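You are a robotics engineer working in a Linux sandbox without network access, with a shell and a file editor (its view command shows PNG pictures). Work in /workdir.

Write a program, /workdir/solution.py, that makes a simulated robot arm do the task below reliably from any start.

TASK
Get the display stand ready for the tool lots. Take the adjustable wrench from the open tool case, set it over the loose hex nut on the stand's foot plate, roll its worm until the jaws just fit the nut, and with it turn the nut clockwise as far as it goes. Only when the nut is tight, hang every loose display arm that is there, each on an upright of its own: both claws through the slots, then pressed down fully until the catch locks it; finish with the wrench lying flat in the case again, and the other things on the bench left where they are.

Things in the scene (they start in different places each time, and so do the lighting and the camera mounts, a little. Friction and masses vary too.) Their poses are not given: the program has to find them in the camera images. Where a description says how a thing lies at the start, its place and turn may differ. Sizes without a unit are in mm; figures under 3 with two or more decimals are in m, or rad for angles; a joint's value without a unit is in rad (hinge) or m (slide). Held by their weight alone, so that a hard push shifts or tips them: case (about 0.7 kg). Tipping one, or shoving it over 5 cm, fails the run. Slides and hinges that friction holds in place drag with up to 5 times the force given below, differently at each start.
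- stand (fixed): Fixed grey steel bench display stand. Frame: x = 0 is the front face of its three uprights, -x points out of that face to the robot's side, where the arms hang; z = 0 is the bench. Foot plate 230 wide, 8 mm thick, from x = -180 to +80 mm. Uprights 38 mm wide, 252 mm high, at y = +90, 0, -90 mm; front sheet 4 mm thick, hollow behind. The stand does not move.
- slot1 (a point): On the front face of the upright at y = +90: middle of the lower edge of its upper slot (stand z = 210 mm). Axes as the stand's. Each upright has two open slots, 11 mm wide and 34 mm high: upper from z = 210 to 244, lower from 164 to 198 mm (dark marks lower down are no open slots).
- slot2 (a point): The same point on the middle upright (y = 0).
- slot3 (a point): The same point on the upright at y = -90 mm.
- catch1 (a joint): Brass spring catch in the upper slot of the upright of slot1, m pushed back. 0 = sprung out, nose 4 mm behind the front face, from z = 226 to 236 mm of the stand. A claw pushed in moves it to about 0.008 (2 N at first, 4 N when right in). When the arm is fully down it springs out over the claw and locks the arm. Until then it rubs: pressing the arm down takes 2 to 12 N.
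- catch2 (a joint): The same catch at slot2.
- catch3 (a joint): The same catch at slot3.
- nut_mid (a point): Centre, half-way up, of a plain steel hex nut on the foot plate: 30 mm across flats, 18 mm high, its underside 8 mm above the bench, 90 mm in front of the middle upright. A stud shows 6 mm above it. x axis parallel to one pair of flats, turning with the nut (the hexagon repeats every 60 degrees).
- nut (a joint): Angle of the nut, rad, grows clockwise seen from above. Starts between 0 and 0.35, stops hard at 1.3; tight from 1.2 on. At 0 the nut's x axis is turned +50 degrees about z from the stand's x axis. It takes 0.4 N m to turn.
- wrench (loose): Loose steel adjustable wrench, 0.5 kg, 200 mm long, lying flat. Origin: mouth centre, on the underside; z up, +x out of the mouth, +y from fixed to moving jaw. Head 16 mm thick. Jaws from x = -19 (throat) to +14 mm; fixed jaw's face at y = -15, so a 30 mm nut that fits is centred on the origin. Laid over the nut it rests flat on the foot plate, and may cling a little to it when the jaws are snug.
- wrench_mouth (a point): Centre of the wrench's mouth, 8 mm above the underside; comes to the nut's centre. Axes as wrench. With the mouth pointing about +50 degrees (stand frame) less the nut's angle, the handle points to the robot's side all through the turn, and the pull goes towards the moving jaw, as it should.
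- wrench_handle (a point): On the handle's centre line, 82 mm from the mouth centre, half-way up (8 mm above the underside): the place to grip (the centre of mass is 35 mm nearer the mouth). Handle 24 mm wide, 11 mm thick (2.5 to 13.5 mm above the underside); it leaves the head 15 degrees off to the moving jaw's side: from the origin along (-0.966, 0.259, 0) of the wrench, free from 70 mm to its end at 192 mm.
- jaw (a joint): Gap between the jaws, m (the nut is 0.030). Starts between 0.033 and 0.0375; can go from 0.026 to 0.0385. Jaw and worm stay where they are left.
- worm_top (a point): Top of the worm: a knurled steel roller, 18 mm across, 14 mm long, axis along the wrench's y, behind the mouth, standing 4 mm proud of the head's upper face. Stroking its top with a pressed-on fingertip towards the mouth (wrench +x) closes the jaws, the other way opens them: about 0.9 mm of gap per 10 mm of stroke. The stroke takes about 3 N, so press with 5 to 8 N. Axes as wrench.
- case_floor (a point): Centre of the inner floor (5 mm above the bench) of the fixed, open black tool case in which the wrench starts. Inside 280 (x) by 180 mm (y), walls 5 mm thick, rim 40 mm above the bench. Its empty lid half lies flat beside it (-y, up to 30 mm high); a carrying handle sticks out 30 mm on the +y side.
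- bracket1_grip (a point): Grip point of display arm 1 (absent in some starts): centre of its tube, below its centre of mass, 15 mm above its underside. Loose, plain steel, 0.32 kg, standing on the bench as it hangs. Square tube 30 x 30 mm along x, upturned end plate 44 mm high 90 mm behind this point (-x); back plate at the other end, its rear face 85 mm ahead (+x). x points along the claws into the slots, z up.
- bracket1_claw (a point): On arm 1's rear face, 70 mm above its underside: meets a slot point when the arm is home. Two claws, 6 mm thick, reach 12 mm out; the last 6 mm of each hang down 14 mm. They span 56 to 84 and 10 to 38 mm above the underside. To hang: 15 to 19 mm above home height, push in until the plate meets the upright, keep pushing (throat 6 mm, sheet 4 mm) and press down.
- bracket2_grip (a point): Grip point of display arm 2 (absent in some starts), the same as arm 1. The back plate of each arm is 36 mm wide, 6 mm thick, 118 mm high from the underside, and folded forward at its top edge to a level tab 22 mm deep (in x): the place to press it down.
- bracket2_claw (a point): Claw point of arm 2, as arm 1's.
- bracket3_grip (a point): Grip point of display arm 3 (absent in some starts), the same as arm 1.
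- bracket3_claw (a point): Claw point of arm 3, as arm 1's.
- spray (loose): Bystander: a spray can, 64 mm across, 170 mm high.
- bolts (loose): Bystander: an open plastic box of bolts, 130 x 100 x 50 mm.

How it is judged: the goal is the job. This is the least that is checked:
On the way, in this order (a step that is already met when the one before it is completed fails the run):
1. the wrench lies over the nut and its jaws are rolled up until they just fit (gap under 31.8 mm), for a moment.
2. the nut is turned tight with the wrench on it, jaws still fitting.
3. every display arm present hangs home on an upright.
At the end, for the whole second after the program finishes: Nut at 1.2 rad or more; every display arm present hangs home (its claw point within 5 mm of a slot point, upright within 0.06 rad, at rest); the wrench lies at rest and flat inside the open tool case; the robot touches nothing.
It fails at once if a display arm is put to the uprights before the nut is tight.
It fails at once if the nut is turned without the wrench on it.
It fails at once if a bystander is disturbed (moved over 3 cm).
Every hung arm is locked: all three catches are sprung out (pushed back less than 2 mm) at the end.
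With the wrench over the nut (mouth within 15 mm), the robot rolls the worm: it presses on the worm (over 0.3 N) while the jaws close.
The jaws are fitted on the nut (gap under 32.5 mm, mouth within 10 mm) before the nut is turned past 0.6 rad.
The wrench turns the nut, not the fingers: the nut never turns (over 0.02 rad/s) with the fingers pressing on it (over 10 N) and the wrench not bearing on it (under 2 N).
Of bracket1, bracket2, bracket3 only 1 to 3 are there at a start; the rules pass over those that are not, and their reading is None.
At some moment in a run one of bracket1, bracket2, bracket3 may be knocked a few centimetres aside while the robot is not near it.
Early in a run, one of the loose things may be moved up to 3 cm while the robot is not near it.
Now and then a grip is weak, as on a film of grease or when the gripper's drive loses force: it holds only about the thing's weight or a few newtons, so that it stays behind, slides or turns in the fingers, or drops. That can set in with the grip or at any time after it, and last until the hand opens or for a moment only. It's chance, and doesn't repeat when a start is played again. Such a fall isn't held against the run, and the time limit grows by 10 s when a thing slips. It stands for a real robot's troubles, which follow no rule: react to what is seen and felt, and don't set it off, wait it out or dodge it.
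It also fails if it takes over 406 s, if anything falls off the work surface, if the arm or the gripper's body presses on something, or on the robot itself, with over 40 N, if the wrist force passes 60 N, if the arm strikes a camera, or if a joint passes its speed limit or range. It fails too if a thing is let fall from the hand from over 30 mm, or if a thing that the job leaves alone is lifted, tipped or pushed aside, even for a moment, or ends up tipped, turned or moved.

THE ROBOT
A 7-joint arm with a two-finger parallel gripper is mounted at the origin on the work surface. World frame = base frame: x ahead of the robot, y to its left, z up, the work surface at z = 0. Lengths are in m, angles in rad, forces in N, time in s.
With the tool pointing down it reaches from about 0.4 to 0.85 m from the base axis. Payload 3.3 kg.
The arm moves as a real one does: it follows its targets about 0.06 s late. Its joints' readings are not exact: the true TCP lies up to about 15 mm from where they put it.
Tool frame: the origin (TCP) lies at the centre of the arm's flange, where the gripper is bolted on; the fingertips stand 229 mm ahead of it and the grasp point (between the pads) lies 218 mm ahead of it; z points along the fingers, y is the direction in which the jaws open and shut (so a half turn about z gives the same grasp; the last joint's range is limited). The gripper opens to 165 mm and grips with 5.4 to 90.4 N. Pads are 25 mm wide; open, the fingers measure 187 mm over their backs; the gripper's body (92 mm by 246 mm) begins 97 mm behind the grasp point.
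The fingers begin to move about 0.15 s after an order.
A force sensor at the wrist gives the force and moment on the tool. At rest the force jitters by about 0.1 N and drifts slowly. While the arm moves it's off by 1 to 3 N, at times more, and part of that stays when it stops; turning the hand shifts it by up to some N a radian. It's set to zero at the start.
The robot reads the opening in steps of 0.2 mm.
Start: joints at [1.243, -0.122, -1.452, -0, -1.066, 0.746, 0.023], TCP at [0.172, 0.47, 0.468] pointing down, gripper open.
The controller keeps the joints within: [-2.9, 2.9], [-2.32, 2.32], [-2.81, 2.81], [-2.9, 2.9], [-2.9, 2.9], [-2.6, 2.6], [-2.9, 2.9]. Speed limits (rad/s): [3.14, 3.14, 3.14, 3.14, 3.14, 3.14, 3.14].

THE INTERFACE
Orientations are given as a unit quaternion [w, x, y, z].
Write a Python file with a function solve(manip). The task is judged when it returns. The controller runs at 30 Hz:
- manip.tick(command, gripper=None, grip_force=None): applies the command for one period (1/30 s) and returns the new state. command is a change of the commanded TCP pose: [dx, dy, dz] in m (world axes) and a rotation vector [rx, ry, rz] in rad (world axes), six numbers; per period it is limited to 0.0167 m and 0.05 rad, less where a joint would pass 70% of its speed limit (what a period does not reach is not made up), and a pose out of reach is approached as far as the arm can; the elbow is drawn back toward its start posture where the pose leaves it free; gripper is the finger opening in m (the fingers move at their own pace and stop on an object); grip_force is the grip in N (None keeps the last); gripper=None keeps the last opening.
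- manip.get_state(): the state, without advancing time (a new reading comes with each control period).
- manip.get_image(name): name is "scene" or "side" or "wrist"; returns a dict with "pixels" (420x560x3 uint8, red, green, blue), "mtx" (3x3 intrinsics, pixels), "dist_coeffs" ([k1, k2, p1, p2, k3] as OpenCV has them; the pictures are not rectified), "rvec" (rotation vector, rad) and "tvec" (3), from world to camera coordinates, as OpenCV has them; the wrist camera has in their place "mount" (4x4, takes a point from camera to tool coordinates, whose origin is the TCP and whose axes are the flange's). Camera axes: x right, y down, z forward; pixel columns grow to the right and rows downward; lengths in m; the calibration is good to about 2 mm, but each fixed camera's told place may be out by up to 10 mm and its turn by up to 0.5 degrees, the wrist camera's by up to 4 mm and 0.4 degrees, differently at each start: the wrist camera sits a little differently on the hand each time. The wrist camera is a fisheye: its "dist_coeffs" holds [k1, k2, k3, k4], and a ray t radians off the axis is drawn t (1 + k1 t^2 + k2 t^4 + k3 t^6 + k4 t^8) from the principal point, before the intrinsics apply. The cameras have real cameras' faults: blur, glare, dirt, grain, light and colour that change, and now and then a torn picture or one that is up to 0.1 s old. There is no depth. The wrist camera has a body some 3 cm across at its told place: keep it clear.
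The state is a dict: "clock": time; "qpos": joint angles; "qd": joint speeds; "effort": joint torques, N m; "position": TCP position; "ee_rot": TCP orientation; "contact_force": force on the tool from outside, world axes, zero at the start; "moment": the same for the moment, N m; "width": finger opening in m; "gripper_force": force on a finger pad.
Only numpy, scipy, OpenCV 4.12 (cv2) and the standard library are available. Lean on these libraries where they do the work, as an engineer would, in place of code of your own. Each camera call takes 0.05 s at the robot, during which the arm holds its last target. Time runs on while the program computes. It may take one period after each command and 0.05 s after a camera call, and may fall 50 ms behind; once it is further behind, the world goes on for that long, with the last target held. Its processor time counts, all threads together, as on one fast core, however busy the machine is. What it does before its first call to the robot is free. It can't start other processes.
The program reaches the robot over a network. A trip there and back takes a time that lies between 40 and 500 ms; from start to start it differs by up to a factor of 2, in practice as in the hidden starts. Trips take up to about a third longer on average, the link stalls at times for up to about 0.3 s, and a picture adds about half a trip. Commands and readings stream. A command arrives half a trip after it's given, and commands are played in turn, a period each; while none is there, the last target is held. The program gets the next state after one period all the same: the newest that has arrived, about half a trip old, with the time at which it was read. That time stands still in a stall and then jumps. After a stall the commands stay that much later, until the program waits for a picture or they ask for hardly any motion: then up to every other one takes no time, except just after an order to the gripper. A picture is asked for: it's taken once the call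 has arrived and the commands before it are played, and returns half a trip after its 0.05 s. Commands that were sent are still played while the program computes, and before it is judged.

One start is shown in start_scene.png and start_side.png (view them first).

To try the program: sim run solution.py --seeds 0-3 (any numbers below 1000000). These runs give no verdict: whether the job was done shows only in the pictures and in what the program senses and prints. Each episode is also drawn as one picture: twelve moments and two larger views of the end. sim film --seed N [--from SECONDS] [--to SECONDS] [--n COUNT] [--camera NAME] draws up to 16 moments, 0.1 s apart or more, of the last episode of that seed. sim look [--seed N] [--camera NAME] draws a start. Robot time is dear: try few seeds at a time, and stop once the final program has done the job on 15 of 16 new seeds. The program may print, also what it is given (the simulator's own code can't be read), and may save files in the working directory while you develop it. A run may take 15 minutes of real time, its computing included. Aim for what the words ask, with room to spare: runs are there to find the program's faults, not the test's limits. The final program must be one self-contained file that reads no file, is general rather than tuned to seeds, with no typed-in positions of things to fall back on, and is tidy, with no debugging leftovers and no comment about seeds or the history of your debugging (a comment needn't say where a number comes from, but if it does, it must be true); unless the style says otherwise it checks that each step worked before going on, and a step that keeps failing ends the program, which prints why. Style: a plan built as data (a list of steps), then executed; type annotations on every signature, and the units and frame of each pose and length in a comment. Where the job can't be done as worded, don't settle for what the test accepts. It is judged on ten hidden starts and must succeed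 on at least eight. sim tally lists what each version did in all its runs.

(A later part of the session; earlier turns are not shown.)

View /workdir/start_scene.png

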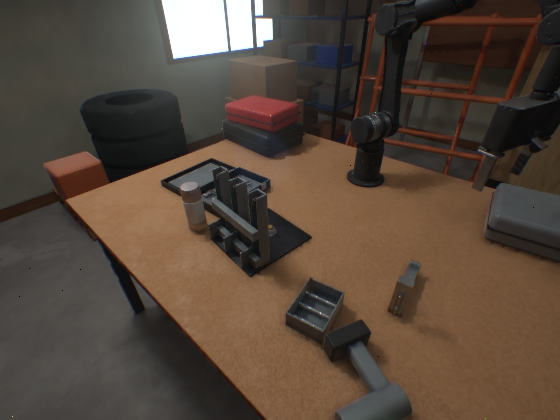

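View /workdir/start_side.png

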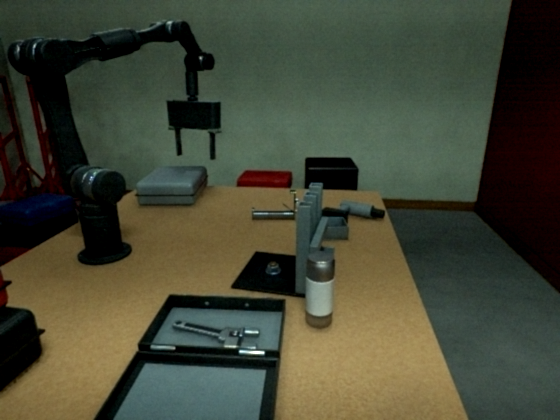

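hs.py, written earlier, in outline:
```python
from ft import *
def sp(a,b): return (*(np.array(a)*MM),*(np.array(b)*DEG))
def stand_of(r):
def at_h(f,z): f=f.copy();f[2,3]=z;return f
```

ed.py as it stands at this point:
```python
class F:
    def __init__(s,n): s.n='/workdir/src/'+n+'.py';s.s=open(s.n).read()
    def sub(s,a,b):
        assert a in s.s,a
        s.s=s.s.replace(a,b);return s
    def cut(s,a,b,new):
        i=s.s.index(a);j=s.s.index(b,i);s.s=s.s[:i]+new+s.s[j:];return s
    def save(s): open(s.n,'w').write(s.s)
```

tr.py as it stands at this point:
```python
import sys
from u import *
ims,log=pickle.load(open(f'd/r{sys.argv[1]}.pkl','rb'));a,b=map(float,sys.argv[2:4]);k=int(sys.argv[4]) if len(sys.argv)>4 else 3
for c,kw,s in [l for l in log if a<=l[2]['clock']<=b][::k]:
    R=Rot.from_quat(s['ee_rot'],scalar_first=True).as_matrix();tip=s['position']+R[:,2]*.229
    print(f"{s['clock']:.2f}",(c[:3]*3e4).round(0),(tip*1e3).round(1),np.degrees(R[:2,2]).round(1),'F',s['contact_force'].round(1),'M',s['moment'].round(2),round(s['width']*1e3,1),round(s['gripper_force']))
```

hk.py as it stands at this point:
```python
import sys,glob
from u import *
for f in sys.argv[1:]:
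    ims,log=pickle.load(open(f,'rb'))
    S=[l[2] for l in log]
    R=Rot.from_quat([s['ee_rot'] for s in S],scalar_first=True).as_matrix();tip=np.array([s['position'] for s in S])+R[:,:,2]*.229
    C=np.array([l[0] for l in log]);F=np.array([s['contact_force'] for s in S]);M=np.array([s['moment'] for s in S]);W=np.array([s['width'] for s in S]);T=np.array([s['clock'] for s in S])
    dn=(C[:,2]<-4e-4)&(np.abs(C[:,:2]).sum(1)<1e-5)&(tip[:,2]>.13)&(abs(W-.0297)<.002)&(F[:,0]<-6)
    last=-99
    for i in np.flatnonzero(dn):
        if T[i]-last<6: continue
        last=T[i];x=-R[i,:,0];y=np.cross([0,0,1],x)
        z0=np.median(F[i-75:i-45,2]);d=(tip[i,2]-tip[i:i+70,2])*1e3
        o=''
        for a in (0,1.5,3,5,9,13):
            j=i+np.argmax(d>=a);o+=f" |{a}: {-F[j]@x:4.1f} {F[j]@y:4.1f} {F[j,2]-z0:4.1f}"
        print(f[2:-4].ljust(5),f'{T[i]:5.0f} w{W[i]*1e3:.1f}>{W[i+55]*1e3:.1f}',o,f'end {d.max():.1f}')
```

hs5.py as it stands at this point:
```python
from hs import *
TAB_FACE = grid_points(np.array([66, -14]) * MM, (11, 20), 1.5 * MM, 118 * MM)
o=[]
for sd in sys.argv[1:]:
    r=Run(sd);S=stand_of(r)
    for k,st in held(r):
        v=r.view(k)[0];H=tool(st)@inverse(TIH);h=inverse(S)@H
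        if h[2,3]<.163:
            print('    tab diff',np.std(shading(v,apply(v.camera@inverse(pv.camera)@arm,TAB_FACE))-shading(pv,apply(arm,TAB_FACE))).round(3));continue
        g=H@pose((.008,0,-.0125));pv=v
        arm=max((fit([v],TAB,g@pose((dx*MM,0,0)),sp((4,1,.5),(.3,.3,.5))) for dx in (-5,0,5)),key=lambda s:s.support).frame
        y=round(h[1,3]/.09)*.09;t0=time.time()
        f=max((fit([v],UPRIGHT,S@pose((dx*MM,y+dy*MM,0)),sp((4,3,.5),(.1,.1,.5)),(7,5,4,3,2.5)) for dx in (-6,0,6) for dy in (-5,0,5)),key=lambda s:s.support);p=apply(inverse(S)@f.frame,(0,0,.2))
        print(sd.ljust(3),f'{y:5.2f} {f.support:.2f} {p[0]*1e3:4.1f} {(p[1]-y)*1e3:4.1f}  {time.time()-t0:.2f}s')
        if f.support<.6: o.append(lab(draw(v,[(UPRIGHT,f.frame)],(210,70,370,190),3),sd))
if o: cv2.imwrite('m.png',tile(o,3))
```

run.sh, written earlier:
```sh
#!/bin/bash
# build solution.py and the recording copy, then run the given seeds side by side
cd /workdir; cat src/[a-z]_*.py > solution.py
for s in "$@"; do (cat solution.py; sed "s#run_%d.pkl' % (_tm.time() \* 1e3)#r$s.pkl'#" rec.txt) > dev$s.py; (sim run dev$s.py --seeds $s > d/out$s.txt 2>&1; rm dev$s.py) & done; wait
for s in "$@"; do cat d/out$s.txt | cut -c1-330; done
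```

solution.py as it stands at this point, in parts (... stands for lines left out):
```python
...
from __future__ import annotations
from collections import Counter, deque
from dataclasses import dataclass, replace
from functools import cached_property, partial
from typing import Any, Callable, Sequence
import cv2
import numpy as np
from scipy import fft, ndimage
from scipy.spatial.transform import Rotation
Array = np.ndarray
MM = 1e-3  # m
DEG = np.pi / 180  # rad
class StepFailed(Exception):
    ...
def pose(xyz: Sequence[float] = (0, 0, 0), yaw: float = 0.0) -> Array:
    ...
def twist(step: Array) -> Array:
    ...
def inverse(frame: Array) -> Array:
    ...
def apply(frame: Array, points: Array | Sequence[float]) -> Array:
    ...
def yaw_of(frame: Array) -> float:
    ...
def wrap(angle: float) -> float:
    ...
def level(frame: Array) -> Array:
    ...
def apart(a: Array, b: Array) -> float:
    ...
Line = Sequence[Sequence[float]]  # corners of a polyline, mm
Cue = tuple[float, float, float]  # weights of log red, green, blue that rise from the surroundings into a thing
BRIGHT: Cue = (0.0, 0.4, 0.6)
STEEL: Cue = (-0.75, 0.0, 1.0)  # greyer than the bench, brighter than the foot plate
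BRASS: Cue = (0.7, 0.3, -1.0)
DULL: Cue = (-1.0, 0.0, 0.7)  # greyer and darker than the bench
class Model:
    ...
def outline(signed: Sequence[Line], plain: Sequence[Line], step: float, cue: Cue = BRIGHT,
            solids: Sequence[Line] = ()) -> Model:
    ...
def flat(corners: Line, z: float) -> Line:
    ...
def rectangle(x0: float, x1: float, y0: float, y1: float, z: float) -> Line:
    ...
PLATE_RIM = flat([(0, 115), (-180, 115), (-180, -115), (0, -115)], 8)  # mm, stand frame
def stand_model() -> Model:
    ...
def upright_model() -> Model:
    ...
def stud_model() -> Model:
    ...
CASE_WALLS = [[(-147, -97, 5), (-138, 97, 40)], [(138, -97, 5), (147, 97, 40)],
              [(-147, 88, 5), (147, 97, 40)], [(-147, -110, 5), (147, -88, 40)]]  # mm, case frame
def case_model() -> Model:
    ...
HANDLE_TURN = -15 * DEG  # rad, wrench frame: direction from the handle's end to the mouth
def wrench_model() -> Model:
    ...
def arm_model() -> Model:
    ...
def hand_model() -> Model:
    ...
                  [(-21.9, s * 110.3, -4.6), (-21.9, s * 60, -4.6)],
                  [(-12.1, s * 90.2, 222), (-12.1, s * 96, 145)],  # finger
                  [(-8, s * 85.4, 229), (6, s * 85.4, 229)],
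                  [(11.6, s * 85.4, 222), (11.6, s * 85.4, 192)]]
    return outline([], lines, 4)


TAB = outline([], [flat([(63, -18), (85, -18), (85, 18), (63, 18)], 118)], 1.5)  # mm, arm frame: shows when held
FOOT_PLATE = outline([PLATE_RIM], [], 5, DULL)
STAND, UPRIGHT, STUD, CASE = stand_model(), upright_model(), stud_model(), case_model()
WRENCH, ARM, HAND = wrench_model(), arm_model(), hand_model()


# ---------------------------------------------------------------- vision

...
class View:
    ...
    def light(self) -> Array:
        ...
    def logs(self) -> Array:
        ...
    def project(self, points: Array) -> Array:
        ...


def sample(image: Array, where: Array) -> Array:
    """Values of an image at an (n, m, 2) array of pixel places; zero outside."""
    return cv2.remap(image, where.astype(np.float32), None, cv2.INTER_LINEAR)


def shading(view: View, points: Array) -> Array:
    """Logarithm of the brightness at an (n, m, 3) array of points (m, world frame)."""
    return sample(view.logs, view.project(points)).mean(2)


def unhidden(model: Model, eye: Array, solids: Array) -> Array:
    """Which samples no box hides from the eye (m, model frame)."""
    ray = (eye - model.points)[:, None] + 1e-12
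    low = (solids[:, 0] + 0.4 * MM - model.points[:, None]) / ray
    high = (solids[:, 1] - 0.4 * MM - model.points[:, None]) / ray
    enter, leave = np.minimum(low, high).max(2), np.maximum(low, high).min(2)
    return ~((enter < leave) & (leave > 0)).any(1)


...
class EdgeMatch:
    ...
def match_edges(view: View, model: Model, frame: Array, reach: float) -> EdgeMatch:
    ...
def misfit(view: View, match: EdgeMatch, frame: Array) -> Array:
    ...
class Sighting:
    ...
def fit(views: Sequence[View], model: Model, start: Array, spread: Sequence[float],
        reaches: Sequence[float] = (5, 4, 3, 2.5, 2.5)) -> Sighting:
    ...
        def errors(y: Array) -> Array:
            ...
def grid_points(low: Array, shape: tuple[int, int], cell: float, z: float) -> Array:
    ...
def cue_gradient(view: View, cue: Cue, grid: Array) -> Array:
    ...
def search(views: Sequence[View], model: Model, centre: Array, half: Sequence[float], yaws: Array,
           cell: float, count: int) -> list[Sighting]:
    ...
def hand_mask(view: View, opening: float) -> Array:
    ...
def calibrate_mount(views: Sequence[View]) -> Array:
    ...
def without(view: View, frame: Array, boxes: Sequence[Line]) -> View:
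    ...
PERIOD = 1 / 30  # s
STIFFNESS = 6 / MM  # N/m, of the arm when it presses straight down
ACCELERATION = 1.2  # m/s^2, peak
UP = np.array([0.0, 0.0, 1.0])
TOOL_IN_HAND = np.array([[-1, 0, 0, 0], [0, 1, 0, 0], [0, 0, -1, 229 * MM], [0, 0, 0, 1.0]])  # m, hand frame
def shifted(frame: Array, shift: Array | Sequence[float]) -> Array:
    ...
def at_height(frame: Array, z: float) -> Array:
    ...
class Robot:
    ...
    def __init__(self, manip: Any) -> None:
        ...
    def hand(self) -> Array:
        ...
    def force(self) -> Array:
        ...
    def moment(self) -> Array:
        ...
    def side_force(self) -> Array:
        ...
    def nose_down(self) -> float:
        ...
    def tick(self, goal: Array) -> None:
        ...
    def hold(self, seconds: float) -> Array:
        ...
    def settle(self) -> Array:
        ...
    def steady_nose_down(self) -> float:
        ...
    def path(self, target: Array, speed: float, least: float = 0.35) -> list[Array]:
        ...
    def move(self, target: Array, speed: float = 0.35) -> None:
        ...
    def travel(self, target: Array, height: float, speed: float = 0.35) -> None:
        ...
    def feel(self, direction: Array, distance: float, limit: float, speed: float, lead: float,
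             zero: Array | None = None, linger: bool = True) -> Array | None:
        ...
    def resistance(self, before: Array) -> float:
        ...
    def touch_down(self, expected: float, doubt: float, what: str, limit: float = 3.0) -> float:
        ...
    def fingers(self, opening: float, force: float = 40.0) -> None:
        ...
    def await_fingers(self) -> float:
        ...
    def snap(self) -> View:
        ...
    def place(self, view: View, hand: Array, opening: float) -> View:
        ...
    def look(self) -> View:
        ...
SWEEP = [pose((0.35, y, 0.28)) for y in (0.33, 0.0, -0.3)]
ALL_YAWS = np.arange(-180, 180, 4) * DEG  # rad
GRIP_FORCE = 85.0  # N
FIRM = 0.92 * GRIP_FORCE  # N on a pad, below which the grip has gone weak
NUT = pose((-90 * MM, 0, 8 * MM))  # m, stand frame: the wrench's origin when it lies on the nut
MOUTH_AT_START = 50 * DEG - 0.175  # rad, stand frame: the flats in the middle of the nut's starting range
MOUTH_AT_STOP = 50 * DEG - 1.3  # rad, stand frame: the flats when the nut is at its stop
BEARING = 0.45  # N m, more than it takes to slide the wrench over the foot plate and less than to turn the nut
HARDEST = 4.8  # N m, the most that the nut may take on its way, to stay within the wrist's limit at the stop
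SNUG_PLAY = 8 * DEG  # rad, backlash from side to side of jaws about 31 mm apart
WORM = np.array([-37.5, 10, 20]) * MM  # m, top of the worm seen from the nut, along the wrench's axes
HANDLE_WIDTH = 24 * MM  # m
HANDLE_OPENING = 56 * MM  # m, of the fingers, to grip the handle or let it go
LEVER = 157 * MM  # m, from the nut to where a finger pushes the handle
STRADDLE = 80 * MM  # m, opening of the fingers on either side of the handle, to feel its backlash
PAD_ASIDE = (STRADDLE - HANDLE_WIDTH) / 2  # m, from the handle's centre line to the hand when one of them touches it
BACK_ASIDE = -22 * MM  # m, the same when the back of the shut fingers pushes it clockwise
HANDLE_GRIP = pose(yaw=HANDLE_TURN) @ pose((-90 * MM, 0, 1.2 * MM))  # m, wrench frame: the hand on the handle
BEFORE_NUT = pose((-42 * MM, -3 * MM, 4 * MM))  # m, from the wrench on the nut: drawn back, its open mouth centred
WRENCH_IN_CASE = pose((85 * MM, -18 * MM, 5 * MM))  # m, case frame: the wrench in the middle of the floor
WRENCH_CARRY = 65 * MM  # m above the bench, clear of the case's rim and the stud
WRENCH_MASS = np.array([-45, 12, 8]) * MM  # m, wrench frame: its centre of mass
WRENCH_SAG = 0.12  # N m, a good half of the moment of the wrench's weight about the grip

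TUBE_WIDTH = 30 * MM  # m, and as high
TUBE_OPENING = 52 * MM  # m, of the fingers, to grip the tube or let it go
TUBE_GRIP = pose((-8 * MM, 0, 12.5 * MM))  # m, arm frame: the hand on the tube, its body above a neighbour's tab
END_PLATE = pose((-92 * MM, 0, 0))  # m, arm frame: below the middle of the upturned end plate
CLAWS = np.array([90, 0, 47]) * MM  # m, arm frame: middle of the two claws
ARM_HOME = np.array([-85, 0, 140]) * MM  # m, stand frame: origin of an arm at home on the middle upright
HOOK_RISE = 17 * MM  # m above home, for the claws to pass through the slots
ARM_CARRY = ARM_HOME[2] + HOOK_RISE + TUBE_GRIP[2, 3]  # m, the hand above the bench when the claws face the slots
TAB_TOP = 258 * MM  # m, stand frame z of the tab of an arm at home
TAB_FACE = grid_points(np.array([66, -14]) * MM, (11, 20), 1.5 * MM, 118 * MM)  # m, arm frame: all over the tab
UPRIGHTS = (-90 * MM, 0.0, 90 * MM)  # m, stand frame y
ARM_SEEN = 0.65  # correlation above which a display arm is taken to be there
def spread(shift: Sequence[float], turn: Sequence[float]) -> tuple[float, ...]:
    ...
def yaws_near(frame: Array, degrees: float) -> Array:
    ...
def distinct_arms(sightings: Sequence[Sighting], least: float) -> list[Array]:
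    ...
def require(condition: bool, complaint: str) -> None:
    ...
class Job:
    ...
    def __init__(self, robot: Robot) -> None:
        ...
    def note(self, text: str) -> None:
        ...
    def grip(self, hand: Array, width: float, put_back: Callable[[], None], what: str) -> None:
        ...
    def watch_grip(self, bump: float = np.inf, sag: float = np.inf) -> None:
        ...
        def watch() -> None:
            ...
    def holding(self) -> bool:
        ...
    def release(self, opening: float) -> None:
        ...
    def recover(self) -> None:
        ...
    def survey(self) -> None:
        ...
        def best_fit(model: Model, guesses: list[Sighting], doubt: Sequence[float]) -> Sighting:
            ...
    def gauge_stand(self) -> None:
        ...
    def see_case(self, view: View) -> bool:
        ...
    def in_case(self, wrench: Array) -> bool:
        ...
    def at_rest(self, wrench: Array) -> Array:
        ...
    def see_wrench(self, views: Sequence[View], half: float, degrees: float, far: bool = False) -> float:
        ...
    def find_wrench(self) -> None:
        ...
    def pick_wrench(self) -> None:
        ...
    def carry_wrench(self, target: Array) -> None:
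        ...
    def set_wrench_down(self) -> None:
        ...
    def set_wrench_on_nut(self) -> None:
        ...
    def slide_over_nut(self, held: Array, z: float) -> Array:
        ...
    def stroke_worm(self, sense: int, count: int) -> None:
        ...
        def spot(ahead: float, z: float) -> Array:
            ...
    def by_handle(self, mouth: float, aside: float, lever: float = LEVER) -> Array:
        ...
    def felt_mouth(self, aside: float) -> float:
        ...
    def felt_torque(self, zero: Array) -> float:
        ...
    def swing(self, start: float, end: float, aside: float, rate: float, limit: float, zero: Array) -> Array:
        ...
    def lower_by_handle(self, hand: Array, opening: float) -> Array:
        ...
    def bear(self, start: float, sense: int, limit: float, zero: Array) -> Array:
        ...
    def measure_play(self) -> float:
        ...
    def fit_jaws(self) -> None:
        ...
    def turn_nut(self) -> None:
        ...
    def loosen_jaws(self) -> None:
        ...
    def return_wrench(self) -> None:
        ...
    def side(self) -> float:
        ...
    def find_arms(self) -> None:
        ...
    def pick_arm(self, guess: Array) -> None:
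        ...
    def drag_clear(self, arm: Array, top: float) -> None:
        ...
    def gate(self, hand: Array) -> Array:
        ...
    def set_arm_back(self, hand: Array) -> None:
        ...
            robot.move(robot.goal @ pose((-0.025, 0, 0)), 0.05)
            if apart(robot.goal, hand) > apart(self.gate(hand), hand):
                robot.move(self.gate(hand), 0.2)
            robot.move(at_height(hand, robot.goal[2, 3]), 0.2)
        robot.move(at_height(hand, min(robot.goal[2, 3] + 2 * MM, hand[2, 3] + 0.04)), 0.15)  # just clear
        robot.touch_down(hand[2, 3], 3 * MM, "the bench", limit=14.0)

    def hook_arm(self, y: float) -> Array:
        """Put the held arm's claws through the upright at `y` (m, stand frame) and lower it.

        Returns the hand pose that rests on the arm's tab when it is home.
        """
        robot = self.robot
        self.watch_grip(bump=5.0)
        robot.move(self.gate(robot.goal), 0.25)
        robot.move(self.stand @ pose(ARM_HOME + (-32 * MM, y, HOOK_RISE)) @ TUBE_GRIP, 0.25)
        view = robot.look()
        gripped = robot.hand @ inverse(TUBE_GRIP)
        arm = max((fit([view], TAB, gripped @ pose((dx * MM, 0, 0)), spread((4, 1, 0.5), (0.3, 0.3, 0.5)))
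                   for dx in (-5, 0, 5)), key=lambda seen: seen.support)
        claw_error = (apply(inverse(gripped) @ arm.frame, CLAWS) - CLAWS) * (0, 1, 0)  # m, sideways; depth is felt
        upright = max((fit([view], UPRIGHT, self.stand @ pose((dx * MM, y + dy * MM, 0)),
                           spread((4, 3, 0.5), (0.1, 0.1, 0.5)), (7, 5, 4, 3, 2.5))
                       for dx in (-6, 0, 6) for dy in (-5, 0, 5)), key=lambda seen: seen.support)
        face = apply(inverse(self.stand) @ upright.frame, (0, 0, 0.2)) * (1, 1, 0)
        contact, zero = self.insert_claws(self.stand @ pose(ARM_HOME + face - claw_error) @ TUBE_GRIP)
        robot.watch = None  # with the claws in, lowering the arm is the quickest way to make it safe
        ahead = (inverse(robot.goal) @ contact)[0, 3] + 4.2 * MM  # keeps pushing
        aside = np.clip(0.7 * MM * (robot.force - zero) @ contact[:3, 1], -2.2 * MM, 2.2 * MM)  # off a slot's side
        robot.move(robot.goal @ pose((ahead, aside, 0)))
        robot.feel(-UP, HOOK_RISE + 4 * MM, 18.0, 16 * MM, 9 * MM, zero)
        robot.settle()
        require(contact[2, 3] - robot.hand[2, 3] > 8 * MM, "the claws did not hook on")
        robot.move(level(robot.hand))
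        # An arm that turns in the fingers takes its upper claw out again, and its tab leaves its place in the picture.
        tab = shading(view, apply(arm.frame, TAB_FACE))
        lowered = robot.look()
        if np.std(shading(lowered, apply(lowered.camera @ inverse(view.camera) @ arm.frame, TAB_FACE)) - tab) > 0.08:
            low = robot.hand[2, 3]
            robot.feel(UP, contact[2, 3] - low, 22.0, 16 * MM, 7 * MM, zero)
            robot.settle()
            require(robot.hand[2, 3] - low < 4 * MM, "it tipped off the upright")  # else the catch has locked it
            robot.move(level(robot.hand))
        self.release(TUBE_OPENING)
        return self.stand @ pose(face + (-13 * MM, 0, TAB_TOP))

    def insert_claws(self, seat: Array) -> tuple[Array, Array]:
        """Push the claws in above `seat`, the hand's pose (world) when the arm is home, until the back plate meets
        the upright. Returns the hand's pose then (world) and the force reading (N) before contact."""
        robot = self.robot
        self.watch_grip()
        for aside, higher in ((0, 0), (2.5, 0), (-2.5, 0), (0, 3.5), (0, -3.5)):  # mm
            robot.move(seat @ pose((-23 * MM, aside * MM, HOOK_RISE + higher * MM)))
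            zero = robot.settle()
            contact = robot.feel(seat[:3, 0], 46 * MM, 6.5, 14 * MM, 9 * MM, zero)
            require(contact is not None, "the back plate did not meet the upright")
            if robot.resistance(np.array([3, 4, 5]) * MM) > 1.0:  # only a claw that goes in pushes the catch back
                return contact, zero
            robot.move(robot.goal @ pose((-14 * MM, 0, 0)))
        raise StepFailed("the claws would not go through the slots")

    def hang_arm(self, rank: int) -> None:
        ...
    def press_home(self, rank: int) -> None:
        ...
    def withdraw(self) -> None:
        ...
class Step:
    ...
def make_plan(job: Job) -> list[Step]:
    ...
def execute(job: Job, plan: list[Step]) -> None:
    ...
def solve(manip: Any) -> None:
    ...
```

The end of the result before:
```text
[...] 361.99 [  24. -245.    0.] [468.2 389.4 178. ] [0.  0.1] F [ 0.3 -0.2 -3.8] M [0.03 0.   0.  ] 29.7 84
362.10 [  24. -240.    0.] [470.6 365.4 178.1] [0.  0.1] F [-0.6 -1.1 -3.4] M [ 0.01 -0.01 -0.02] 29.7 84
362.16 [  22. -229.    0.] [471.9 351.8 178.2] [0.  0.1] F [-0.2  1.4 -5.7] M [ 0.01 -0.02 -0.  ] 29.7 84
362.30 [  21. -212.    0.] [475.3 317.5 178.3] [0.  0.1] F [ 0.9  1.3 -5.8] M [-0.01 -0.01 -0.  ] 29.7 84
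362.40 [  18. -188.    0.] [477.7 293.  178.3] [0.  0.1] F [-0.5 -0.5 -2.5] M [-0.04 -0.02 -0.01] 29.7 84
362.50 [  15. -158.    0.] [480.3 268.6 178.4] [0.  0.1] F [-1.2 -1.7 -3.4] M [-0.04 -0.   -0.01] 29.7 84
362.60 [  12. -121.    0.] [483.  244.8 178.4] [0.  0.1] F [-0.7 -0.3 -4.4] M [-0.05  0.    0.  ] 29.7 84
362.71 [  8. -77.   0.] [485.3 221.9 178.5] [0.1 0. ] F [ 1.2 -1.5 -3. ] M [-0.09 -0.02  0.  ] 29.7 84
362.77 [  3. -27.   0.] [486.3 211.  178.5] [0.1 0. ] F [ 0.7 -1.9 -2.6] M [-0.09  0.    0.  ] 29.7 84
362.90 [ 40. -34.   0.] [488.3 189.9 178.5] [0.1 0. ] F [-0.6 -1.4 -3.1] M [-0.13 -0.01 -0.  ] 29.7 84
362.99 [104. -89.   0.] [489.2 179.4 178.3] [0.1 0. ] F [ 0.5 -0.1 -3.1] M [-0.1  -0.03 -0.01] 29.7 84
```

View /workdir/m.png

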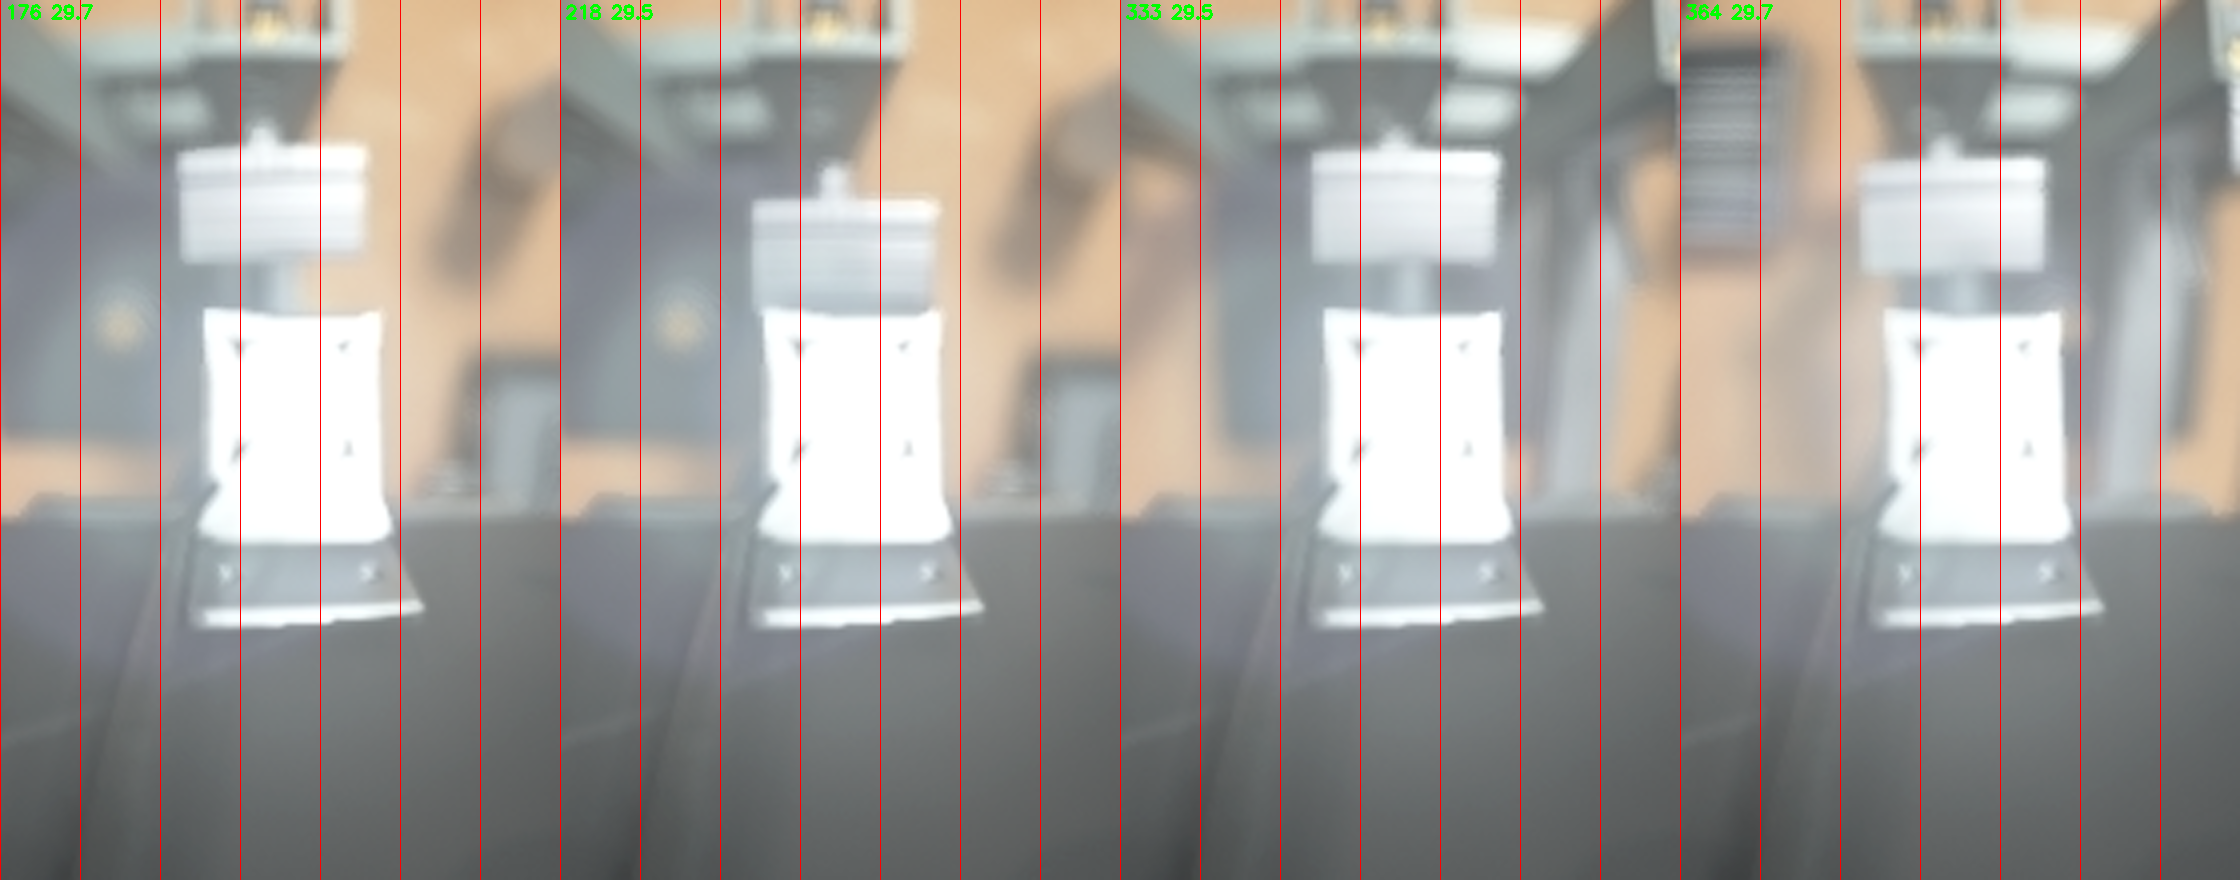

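```bash
cd /workdir && cat > hs9.py <<'E'
from hs import *
tabl=flat([(63,-18),(85,-18),(85,18),(63,18)],118);claw=flat([(89,-3),(97,-3),(97,3),(89,3)],84)
T2=outline([],[tabl,claw,claw],1.5)
o=[]
for sd in sys.argv[1:]:
    r=Run(sd);S=stand_of(r);L=[l[2] for l in r.log];T=np.array([s['clock'] for s in L])
    for k,st in held(r):
        v=r.view(k)[0];H=tool(st)@inverse(TIH);h=inverse(S)@H
        if h[2,3]<.168 or h[0,3]>-.112: continue
        g=H@pose((.008,0,-.0125));y=round(h[1,3]/.09)*.09
        a1=max((fit([v],TAB,g@pose((dx*MM,0,0)),sp((4,1,.5),(.3,.3,.5))) for dx in (-5,0,5)),key=lambda s:s.support)
        a2=max((fit([v],T2,g@pose((dx*MM,0,0)),sp((4,1,.5),(.3,.3,1.5))) for dx in (-8,-4,0,4)),key=lambda s:s.support)
        f=max((fit([v],UPRIGHT,S@pose((dx*MM,y+dy*MM,0)),sp((4,3,.5),(.1,.1,.5)),(7,5,4,3,2.5)) for dx in (-6,0,6) for dy in (-5,0,5)),key=lambda s:s.support)
        s2=fit([v],STAND,f.frame@pose((0,-y,0)),sp((4,3,1),(.3,.3,.7)),(3,2.5,2.5))
        u=apply(inverse(S)@f.frame,(0,0,.2));u2=apply(inverse(S)@s2.frame,(0,y,.2))
        c1=apply(inverse(H)@a1.frame,(.09,0,.047));c1[0]=c1[0]+.007;c2=apply(inverse(H)@a2.frame,(.097,0,.047))
        i0=np.searchsorted(T,st['clock']);prev=-1;out=''
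        for s in L[i0:i0+330]:
            hh=inverse(S)@tool(s)@inverse(TIH)
            if hh[2,3]<.166: break
            x=apply(hh,c2)[0]-u[0]
            if prev<-.003<=x:
                j=np.searchsorted(T,s['clock']+1.15);e=L[j];xe=apply(inverse(S)@tool(e)@inverse(TIH),c2)[0]-u[0]
                out+=f" | old {(apply(hh,c1)-u)[1]*1e3:4.1f} claw {(apply(hh,c2)-u)[1]*1e3:4.1f} claw+stand {(apply(hh,c2)-u2)[1]*1e3:4.1f} {'IN ' if xe>.006 else 'MISS'} Mz {e['moment'][2]:5.2f}"
            prev=x
        print(sd.ljust(3),f'{y:5.2f} w{st["width"]*1e3:.1f} s{a2.support:.2f} yaw {desc(inverse(g)@a2.frame)[5]:4.1f}',out)
E
python3 hs9.py 404 403 210 108 22 20 5 21 111 303 9 23
```

```text
404 -0.09 w29.5 s0.55 yaw -0.1  | old  0.1 claw  0.1 claw+stand  0.3 IN  Mz  0.13
404  0.00 w29.5 s0.64 yaw -0.7  | old  0.1 claw -0.3 claw+stand  0.1 IN  Mz  0.12
404  0.09 w29.7 s0.62 yaw  0.7  | old  0.3 claw  0.8 claw+stand  1.2 MISS Mz -0.00 | old  2.7 claw  3.2 claw+stand  3.6 MISS Mz -0.01 | old -2.0 claw -1.5 claw+stand -1.1 IN  Mz  0.01
403 -0.09 w29.7 s0.79 yaw  1.2  | old -0.1 claw  0.6 claw+stand  1.2 IN  Mz -0.04
403 -0.09 w29.5 s0.79 yaw -0.1  | old  0.2 claw  0.3 claw+stand  0.6 IN  Mz  0.13
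403 -0.09 w29.7 s0.83 yaw  1.2  | old -0.1 claw  0.8 claw+stand  1.3 IN  Mz  0.02
403 -0.09 w29.5 s0.78 yaw -0.2  | old  0.2 claw  0.2 claw+stand  0.5 IN  Mz  0.18
403  0.00 w29.5 s0.72 yaw -0.2  | old  0.3 claw  0.2 claw+stand  1.4 IN  Mz  0.05
403  0.09 w29.7 s0.84 yaw  1.1  | old  0.4 claw  1.0 claw+stand  1.7 MISS Mz  0.01 | old  2.8 claw  3.4 claw+stand  4.1 MISS Mz  0.00 | old -1.3 claw -0.7 claw+stand  0.1 IN  Mz -0.11
210 -0.09 w29.5 s0.89 yaw  0.3  | old  0.5 claw  0.7 claw+stand  0.5 IN  Mz  0.03
210  0.00 w29.7 s0.94 yaw  1.2  | old  0.8 claw  1.4 claw+stand  1.1 IN  Mz -0.04
210  0.09 w29.7 s0.89 yaw  0.8  | old  0.2 claw  0.7 claw+stand  0.9 IN  Mz -0.03
108 -0.09 w29.5 s0.82 yaw  0.1  | old -0.1 claw -0.2 claw+stand  0.0 IN  Mz  0.08
108  0.00 w29.5 s0.91 yaw  0.0  | old -1.3 claw -1.2 claw+stand  0.3 IN  Mz -0.01
108  0.09 w29.5 s0.87 yaw -0.6  | old -1.8 claw -1.9 claw+stand -0.0 IN  Mz  0.03
21  -0.09 w29.5 s0.81 yaw -0.1  | old  0.3 claw  0.2 claw+stand  0.3 IN  Mz  0.10
21   0.00 w29.5 s0.87 yaw -0.5  | old -0.2 claw -0.4 claw+stand  0.2 IN  Mz  0.06
111 -0.09 w29.5 s0.66 yaw  0.6  | old -1.3 claw -1.1 claw+stand  0.4 IN  Mz  0.01
111  0.00 w29.5 s0.75 yaw  0.9  | old -1.3 claw -1.0 claw+stand  0.6 IN  Mz -0.00
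303 -0.09 w29.5 s0.89 yaw  0.3  | old -0.1 claw  0.2 claw+stand  0.3 IN  Mz  0.12
```

```bash
cd /workdir && python3 - <<'E'
from ed import F
F('b_models').sub('''TAB = outline([], [flat([(63, -18), (85, -18), (85, 18), (63, 18)], 118)], 1.5)  # mm, arm frame: shows when held
''','''TAB = outline([], [flat([(63, -18), (85, -18), (85, 18), (63, 18)], 118)]  # mm, arm frame: what shows of a held arm,
              + 2 * [flat([(89, -3), (97, -3), (97, 3), (89, 3)], 84)], 1.5)  # its tab and its upper claw
''').save()
f=F('e_job')
f.sub("CLAWS = np.array([90, 0, 47]) * MM  # m, arm frame: middle of the two claws","CLAWS = np.array([97, 0, 47]) * MM  # m, arm frame: between the tips of the two claws")
f.cut('''    def hook_arm(''','''    def insert_claws(''','''    def see_face(self, view: View, y: float) -> Array:
        """Middle of the face of the upright at about `y`, on the bench below its slots (m, stand frame)."""
        top = max((fit([view], UPRIGHT, self.stand @ pose((dx * MM, y + dy * MM, 0)),
                       spread((4, 3, 0.5), (0.1, 0.1, 0.5)), (7, 5, 4, 3, 2.5))
                   for dx in (-6, 0, 6) for dy in (-5, 0, 5)), key=lambda seen: seen.support)
        stand = fit([view], STAND, top.frame @ pose((0, -y, 0)), spread((4, 3, 1), (0.3, 0.3, 0.7)), (3, 2.5, 2.5))
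        return apply(inverse(self.stand) @ stand.frame, (0, y, 0.2)) * (1, 1, 0)

    def hook_arm(self, y: float) -> Array:
        """Put the held arm's claws through the upright at `y` (m, stand frame) and lower it.

        Returns the hand pose that rests on the arm's tab when it is home.
        """
        robot = self.robot
        self.watch_grip(bump=5.0)
        robot.move(self.gate(robot.goal), 0.25)
        robot.move(self.stand @ pose(ARM_HOME + (-32 * MM, y, HOOK_RISE)) @ TUBE_GRIP, 0.25)
        view = robot.look()
        gripped = robot.hand @ inverse(TUBE_GRIP)
        arm = max((fit([view], TAB, gripped @ pose((dx * MM, 0, 0)), spread((4, 1, 0.5), (0.3, 0.3, 1.5)))
                   for dx in (-8, -4, 0, 4)), key=lambda seen: seen.support).frame
        claw_error = (apply(inverse(gripped) @ arm, CLAWS) - CLAWS) * (0, 1, 0)  # m, sideways; depth is felt
        face = self.see_face(view, y)
        contact, zero = self.insert_claws(self.stand @ pose(ARM_HOME + face - claw_error) @ TUBE_GRIP)
        robot.watch = None  # with the claws in, lowering the arm is the quickest way to make it safe
        ahead = (inverse(robot.goal) @ contact)[0, 3] + 4.2 * MM  # keeps pushing
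        aside = np.clip(0.7 * MM * (robot.force - zero) @ contact[:3, 1], -2.2 * MM, 2.2 * MM)  # off a slot's side
        robot.move(robot.goal @ pose((ahead, aside, 0)))
        robot.feel(-UP, HOOK_RISE + 4 * MM, 18.0, 16 * MM, 9 * MM, zero)
        robot.settle()
        robot.move(level(robot.hand))
        # An arm that turns in the fingers takes its upper claw out again, and its tab leaves its place in the picture.
        tab = view.project(apply(arm, TAB_FACE))
        turned = np.std(sample(robot.snap().logs - view.logs, tab).mean(2)) > 0.08
        low = robot.hand[2, 3]
        if turned or contact[2, 3] - low < 8 * MM:
            robot.feel(UP, max(contact[2, 3] - low, 8 * MM), 22.0, 16 * MM, 7 * MM, zero)
            robot.settle()
            require(robot.hand[2, 3] - low < 4 * MM, "the claws did not hook on")  # else the catch has locked it
            robot.move(level(robot.hand))
        self.release(TUBE_OPENING)
        return self.stand @ pose(face + (-13 * MM, 0, TAB_TOP))

''').save()
F('c_vision').cut('def shading(','def unhidden(','').save()
E
cat src/[a-z]_*.py > solution.py; python3 tr.py 403 180.5 184.5 4;echo;  python3 tr.py 403 223.5 230 5
```

```text
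180.53 [0. 0. 0.] [623.1 -74.8 163.8] [0.2 0. ] F [-12.    0.7  15.6] M [0.27 1.61 0.18] 30.0 5
180.65 [0. 0. 0.] [623.3 -74.9 163.4] [0.2 0. ] F [-14.    0.8  20.4] M [0.34 1.67 0.2 ] 30.0 5
180.78 [0. 0. 0.] [623.3 -74.9 163.4] [0.3 0. ] F [-13.6   1.   19.2] M [0.36 1.72 0.19] 30.0 5
180.92 [0. 0. 0.] [623.3 -74.9 163.4] [0.3 0. ] F [-13.8   0.9  19.2] M [0.35 1.74 0.19] 30.0 5
181.05 [0. 0. 0.] [623.3 -74.9 163.4] [0.3 0. ] F [-13.7   1.   19.1] M [0.35 1.74 0.19] 30.0 5
181.18 [ 1.  3. 22.] [623.3 -74.9 163.4] [0.3 0. ] F [-13.6   1.   19.1] M [0.36 1.75 0.18] 30.0 5
181.32 [ 2.  4. 31.] [623.3 -74.9 163.4] [0.3 0. ] F [-13.7   1.   19.1] M [0.33 1.77 0.2 ] 30.0 5
181.40 [0. 1. 5.] [623.3 -74.9 163.4] [0.3 0. ] F [-13.8   0.8  19.1] M [0.34 1.76 0.2 ] 30.0 5
181.56 [0. 0. 0.] [623.3 -74.9 163.6] [0.3 0. ] F [-11.4   0.8  10.8] M [0.22 1.82 0.17] 30.0 5
181.72 [0. 0. 0.] [623.3 -74.8 164.2] [0.2 0. ] F [-5.9  0.1 -1.9] M [0.02 1.43 0.08] 30.0 5
182.25 [ 0.  0. 16.] [623.3 -74.9 164.3] [0.2 0. ] F [-6.1  0.1 -1.1] M [0.04 1.35 0.08] 30.0 5
182.41 [ 0.  0. 16.] [623.3 -74.9 164.2] [0.2 0. ] F [-6.1  0.2 -1. ] M [0.04 1.36 0.08] 30.0 5
182.55 [ 0.  0. 16.] [623.3 -74.8 164.7] [0.2 0. ] F [-5.2  0.4 -3.2] M [0.11 1.25 0.11] 30.0 5
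182.68 [ 0.  0. 16.] [623.7 -74.6 166.4] [0.2 0. ] F [-4.3  0.7 -4.5] M [0.04 1.04 0.05] 30.0 5
182.81 [ 0.  0. 16.] [624.3 -74.7 168.8] [0.2 0. ] F [-3.3 -0.3 -4.1] M [0.   0.77 0.06] 30.0 5
182.93 [0. 0. 3.] [624.5 -74.8 170.7] [0.2 0. ] F [-2.6 -0.8 -5.1] M [-0.06  0.65  0.03] 30.0 5
183.08 [0. 0. 0.] [624.  -75.3 172.7] [0.1 0. ] F [-2.1 -0.5 -5.1] M [-0.05  0.62  0.05] 30.0 5
183.19 [0. 0. 0.] [623.8 -75.4 174.2] [0.1 0. ] F [-3.  -0.6 -5.4] M [-0.13  0.66  0.  ] 30.0 5
183.35 [0. 0. 0.] [623.7 -75.1 175.3] [0. 0.] F [-2.7 -0.9 -5. ] M [-0.18  0.65 -0.03] 30.0 5
183.45 [0. 0. 0.] [623.6 -75.2 175.3] [ 0. -0.] F [-2.5 -1.  -5.1] M [-0.23  0.62 -0.07] 30.0 5
183.62 [0. 0. 0.] [623.6 -75.3 175.4] [ 0. -0.] F [-2.5 -1.5 -5. ] M [-0.3   0.62 -0.09] 30.0 5
183.72 [0. 0. 0.] [623.6 -75.3 175.4] [ 0. -0.] F [-2.8 -1.1 -4.8] M [-0.27  0.6  -0.07] 30.0 5
183.87 [0. 0. 0.] [623.6 -75.2 175.4] [ 0. -0.] F [-2.7 -1.4 -4.8] M [-0.3   0.62 -0.1 ] 30.0 5
184.01 [0. 0. 0.] [623.5 -75.2 175.4] [ 0. -0.] F [-2.6 -1.3 -4.9] M [-0.32  0.6  -0.1 ] 30.0 5
184.13 [0. 0. 0.] [623.5 -75.2 175.4] [ 0. -0.] F [-2.7 -1.5 -4.8] M [-0.34  0.6  -0.11] 30.0 5
184.26 [0. 0. 0.] [623.5 -75.2 175.4] [ 0. -0.] F [-2.7 -1.7 -4.8] M [-0.33  0.59 -0.11] 30.0 5
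184.26 [0. 0. 0.] [623.5 -75.2 175.4] [ 0. -0.] F [-2.7 -1.7 -4.8] M [-0.33  0.59 -0.11] 30.0 5

223.51 [ 0.  0. -3.] [632.6 -72.8 167.7] [-0.  -0.1] F [-6.6  0.6  7.9] M [0.14 1.36 0.08] 30.0 5
223.67 [ 0.  0. -3.] [633.3 -72.9 167.2] [ 0.1 -0.1] F [-8.7  0.3 15. ] M [0.26 1.29 0.12] 30.0 5
223.85 [0. 0. 0.] [634.1 -72.9 166.6] [ 0.3 -0.1] F [-10.6   0.8  20.6] M [0.31 1.35 0.14] 30.0 5
224.03 [0. 0. 0.] [634.4 -72.9 166.3] [ 0.4 -0.1] F [-10.5   0.6  21.6] M [0.32 1.37 0.13] 30.0 5
224.17 [0. 0. 0.] [634.5 -72.9 166.3] [ 0.4 -0.1] F [-10.6   0.8  21.3] M [0.32 1.38 0.13] 30.0 5
224.35 [ 4. -2. 17.] [634.5 -72.9 166.3] [ 0.4 -0.1] F [-10.6   0.8  21.3] M [0.33 1.38 0.13] 30.0 5
224.51 [ 8. -5. 34.] [634.5 -72.9 166.3] [ 0.4 -0.1] F [-10.5   0.8  21.4] M [0.31 1.39 0.13] 30.0 5
224.69 [0. 0. 0.] [634.5 -72.9 166.4] [ 0.4 -0.1] F [-9.8  0.4 16.3] M [0.27 1.57 0.12] 30.0 5
224.84 [0. 0. 0.] [634.5 -72.8 166.9] [ 0.2 -0.1] F [-6.4  0.9  3.5] M [0.12 1.28 0.08] 30.0 5
225.47 [ 0.  0. 16.] [634.6 -72.8 167.4] [ 0.  -0.1] F [-5.6  0.5  0.5] M [0.06 1.19 0.07] 30.0 5
225.64 [ 0.  0. 16.] [634.5 -72.8 167.4] [ 0.  -0.1] F [-5.6  0.4  0.4] M [0.07 1.18 0.07] 30.0 5
225.81 [ 0.  0. 16.] [634.5 -72.8 167.6] [-0.  -0.1] F [-4.1  0.3 -3.6] M [0.02 1.03 0.07] 30.0 5
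225.98 [ 0.  0. 16.] [634.6 -72.7 169.4] [-0.  -0.1] F [-2.7 -0.5 -5.4] M [-0.13  0.84  0.02] 30.0 5
226.12 [0. 0. 0.] [634.6 -72.7 171.7] [-0. -0.] F [-3.1 -0.5 -5.5] M [-0.12  0.83 -0.  ] 30.0 5
226.28 [0. 0. 0.] [634.6 -72.7 174.2] [-0.1 -0. ] F [-2.9 -0.3 -5. ] M [-0.09  0.87  0.01] 30.0 5
226.46 [0. 0. 0.] [634.6 -72.7 174.6] [-0.1  0. ] F [-3.2 -0.2 -5.2] M [-0.11  0.83  0.01] 30.0 5
226.63 [0. 0. 0.] [634.6 -72.7 174.5] [-0.1  0. ] F [-3.3 -0.1 -5.1] M [-0.09  0.83  0.02] 30.0 5
226.81 [0. 0. 0.] [634.6 -72.8 174.8] [-0.  0.] F [-3.  -0.2 -5.5] M [-0.11  0.83  0.  ] 30.0 5
226.97 [0. 0. 0.] [634.6 -72.8 175.2] [-0.  0.] F [-3.5 -0.4 -5.6] M [-0.12  0.88  0.01] 30.0 5
227.13 [0. 0. 0.] [634.6 -72.8 175.4] [0. 0.] F [-3.4 -0.2 -5.6] M [-0.11  0.9   0.02] 30.0 5
227.31 [0. 0. 0.] [634.6 -72.8 175.5] [0. 0.] F [-3.5 -0.  -5.5] M [-0.11  0.9   0.02] 30.0 5
227.46 [0. 0. 0.] [634.6 -72.8 175.5] [0. 0.] F [-3.6  0.  -5.7] M [-0.11  0.91  0.03] 30.0 5
227.62 [0. 0. 0.] [634.6 -72.8 175.5] [0. 0.] F [-3.5 -0.1 -5.6] M [-0.1   0.91  0.  ] 30.0 5
227.82 [ 0. -0. -1.] [634.6 -72.8 175.5] [0. 0.] F [-3.5 -0.1 -5.5] M [-0.1   0.89  0.02] 30.0 5
227.93 [ 0. -1. -3.] [634.6 -72.7 175.5] [0. 0.] F [-3.5 -0.1 -5.5] M [-0.11  0.89  0.02] 30.0 5
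228.13 [ 0. -0. -1.] [634.6 -72.7 175.6] [0. 0.] F [-3.4  0.  -5.5] M [-0.11  0.9   0.02] 30.0 5
228.27 [0. 0. 4.] [634.6 -72.7 175.5] [0. 0.] F [-3.4 -0.1 -5.2] M [-0.12  0.88  0.02] 30.0 5
228.47 [0. 0. 2.] [634.6 -72.7 175.5] [0.  0.1] F [-3.6 -0.1 -5.3] M [-0.11  0.9   0.03] 30.0 5
228.62 [-25.  -2.   0.] [634.6 -72.7 175.5] [0.  0.1] F [-3.6  0.  -5.3] M [-0.13  0.92  0.03] 30.0 5
228.78 [-45.  -4.   0.] [634.6 -72.7 175.5] [0.  0.1] F [-3.5  0.1 -5.1] M [-0.11  0.88  0.03] 30.0 5
228.97 [-47.  -5.   0.] [634.2 -72.8 176.8] [0.2 0.1] F [-1.3 -0.4 -4.8] M [-0.03  0.45  0.03] 30.0 5
229.14 [-31.  -3.   0.] [628.4 -73.2 177.3] [0.4 0.1] F [-0.7  0.2 -3.8] M [-0.04  0.05 -0.03] 30.0 5
229.32 [-3.  5.  0.] [621.8 -74.  177. ] [0.5 0.1] F [ 1.4 -0.5 -2. ] M [-0.06 -0.12 -0.  ] 30.0 5
229.47 [-33.  52.   0.] [613.5 -74.6 176.4] [0.2 0.1] F [ 1.  -0.4 -3.6] M [-0.06 -0.    0.01] 30.0 5
229.63 [-57.  92.   0.] [610.3 -75.2 176.1] [0.1 0.1] F [ 0.3 -0.5 -3.3] M [-0.06 -0.03  0.01] 30.0 5
229.81 [-77. 123.   0.] [607.  -71.7 175.6] [0.1 0.1] F [-0.6 -1.2 -3.3] M [-0.15 -0.06  0.01] 30.0 5
229.97 [-91. 146.   0.] [599.2 -58.9 175.6] [0.  0.1] F [ 0.5 -0.  -4.2] M [-0.08 -0.08 -0.  ] 30.0 5
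```

```bash
cd /workdir && python3 - <<'E'
from ed import F
F('e_job').sub("# else the catch has locked it","# else the upright holds it fast").save()
E
./run.sh 404 403 >/dev/null
for s in 404 403; do grep -E "peaks|ran |Error" d/out$s.txt; sed -n '/hang display arm 1/,$p' d/out$s.txt | grep -v -E "search|fit " | cut -c1-150; done; python3 hk.py d/r404.pkl d/r403.pkl; python3 hs5.py 404 403 | grep diff; awk 'length>120' solution.py
```

```text
seed 404: ran (205.21 s, 1.01 s of it while the program computed)
  peaks (forces smoothed over 0.04 s; joint_speed as a share of its limit): {'wrist_N': 28.18, 'joint_speed': 0.4}
     112.0 s  hang display arm 1
     118.7 s  3 loose display arm(s)
             catch 136.1 2.22 way 22.3
     140.3 s  press display arm 1 home
     146.1 s  tab pressed to +0.2 mm of its home height
     146.1 s  hang display arm 2
             catch 164.1 2.29 way 19.0
     168.3 s  press display arm 2 home
     174.1 s  tab pressed to +0.0 mm of its home height
     174.1 s  hang display arm 3
             catch 193.1 2.66 way 23.6
     197.2 s  press display arm 3 home
     203.0 s  tab pressed to +0.0 mm of its home height
     203.0 s  withdraw with every display arm hung
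     203.7 s  done
seed 404 drawn, picture: /workdir/pics/film_77_404.png
1 run
seed 403: ran (254.6 s, 1.08 s of it while the program computed)
  peaks (forces smoothed over 0.04 s; joint_speed as a share of its limit): {'wrist_N': 25.83, 'joint_speed': 0.4}
     153.1 s  hang display arm 1
     160.0 s  3 loose display arm(s)
             catch 177.8 2.28 way 19.0
     182.7 s  press display arm 1 home
     189.2 s  tab pressed to +0.2 mm of its home height
     189.2 s  hang display arm 2
             catch 208.9 2.32 way 19.2
     213.7 s  press display arm 2 home
     220.0 s  tab pressed to +0.1 mm of its home height
     220.0 s  hang display arm 3
             catch 240.7 2.32 way 24.5
     245.5 s  press display arm 3 home
     252.1 s  tab pressed to +0.1 mm of its home height
     252.1 s  withdraw with every display arm hung
     253.0 s  done
seed 403 drawn, picture: /workdir/pics/film_76_403.png
1 run
r404    136 w29.5>29.5  |0: 11.1  0.9  4.0 |1.5: 11.8  0.1  7.0 |3: 11.1  0.2  6.8 |5: 11.6 -0.0  7.3 |9: 10.9  1.0  7.2 |13: 10.9  0.1  7.3 end 16.8
r404    164 w29.5>29.5  |0: 11.1 -0.2  3.4 |1.5: 12.1 -0.9  7.7 |3: 11.9 -0.7  7.3 |5: 12.2 -0.0  7.7 |9: 12.0 -0.1  6.6 |13: 11.8 -0.7  7.2 end 16.7
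r404    193 w29.7>29.5  |0: 10.7 -0.2  2.3 |1.5: 11.0  1.0  5.3 |3: 11.5 -1.0  7.9 |5: 11.7 -0.9  7.6 |9: 11.8 -0.4  7.4 |13: 12.7 -0.8  7.4 end 16.5
r403    178 w29.7>29.5  |0: 13.6  0.0  4.5 |1.5: 11.5  0.5  6.6 |3: 11.5  0.5  6.6 |5: 11.4  0.3  7.1 |9: 10.5 -0.6  6.2 |13: 11.1 -0.0  6.7 end 16.8
r403    209 w29.5>29.5  |0: 16.9  0.8  7.6 |1.5: 11.7  0.5  7.7 |3: 11.2  0.8  7.8 |5: 11.4 -0.2  8.2 |9: 11.2 -0.3  7.6 |13: 11.4  0.3  7.5 end 17.1
r403    241 w29.7>29.5  |0: 13.5  0.9  3.7 |1.5: 10.5  1.6  6.9 |3: 10.9  0.6  6.6 |5:  9.9  0.4  6.7 |9: 10.1 -0.4  6.4 |13:  9.9 -0.2  6.2 end 15.9
Traceback (most recent call last):
  File "/workdir/hs5.py", line 9, in <module>
    print('    tab diff',np.std(shading(v,apply(v.camera@inverse(pv.camera)@arm,TAB_FACE))-shading(pv,apply(arm,TAB_FACE))).round(3));continue
                                ^^^^^^^
NameError: name 'shading' is not defined
```

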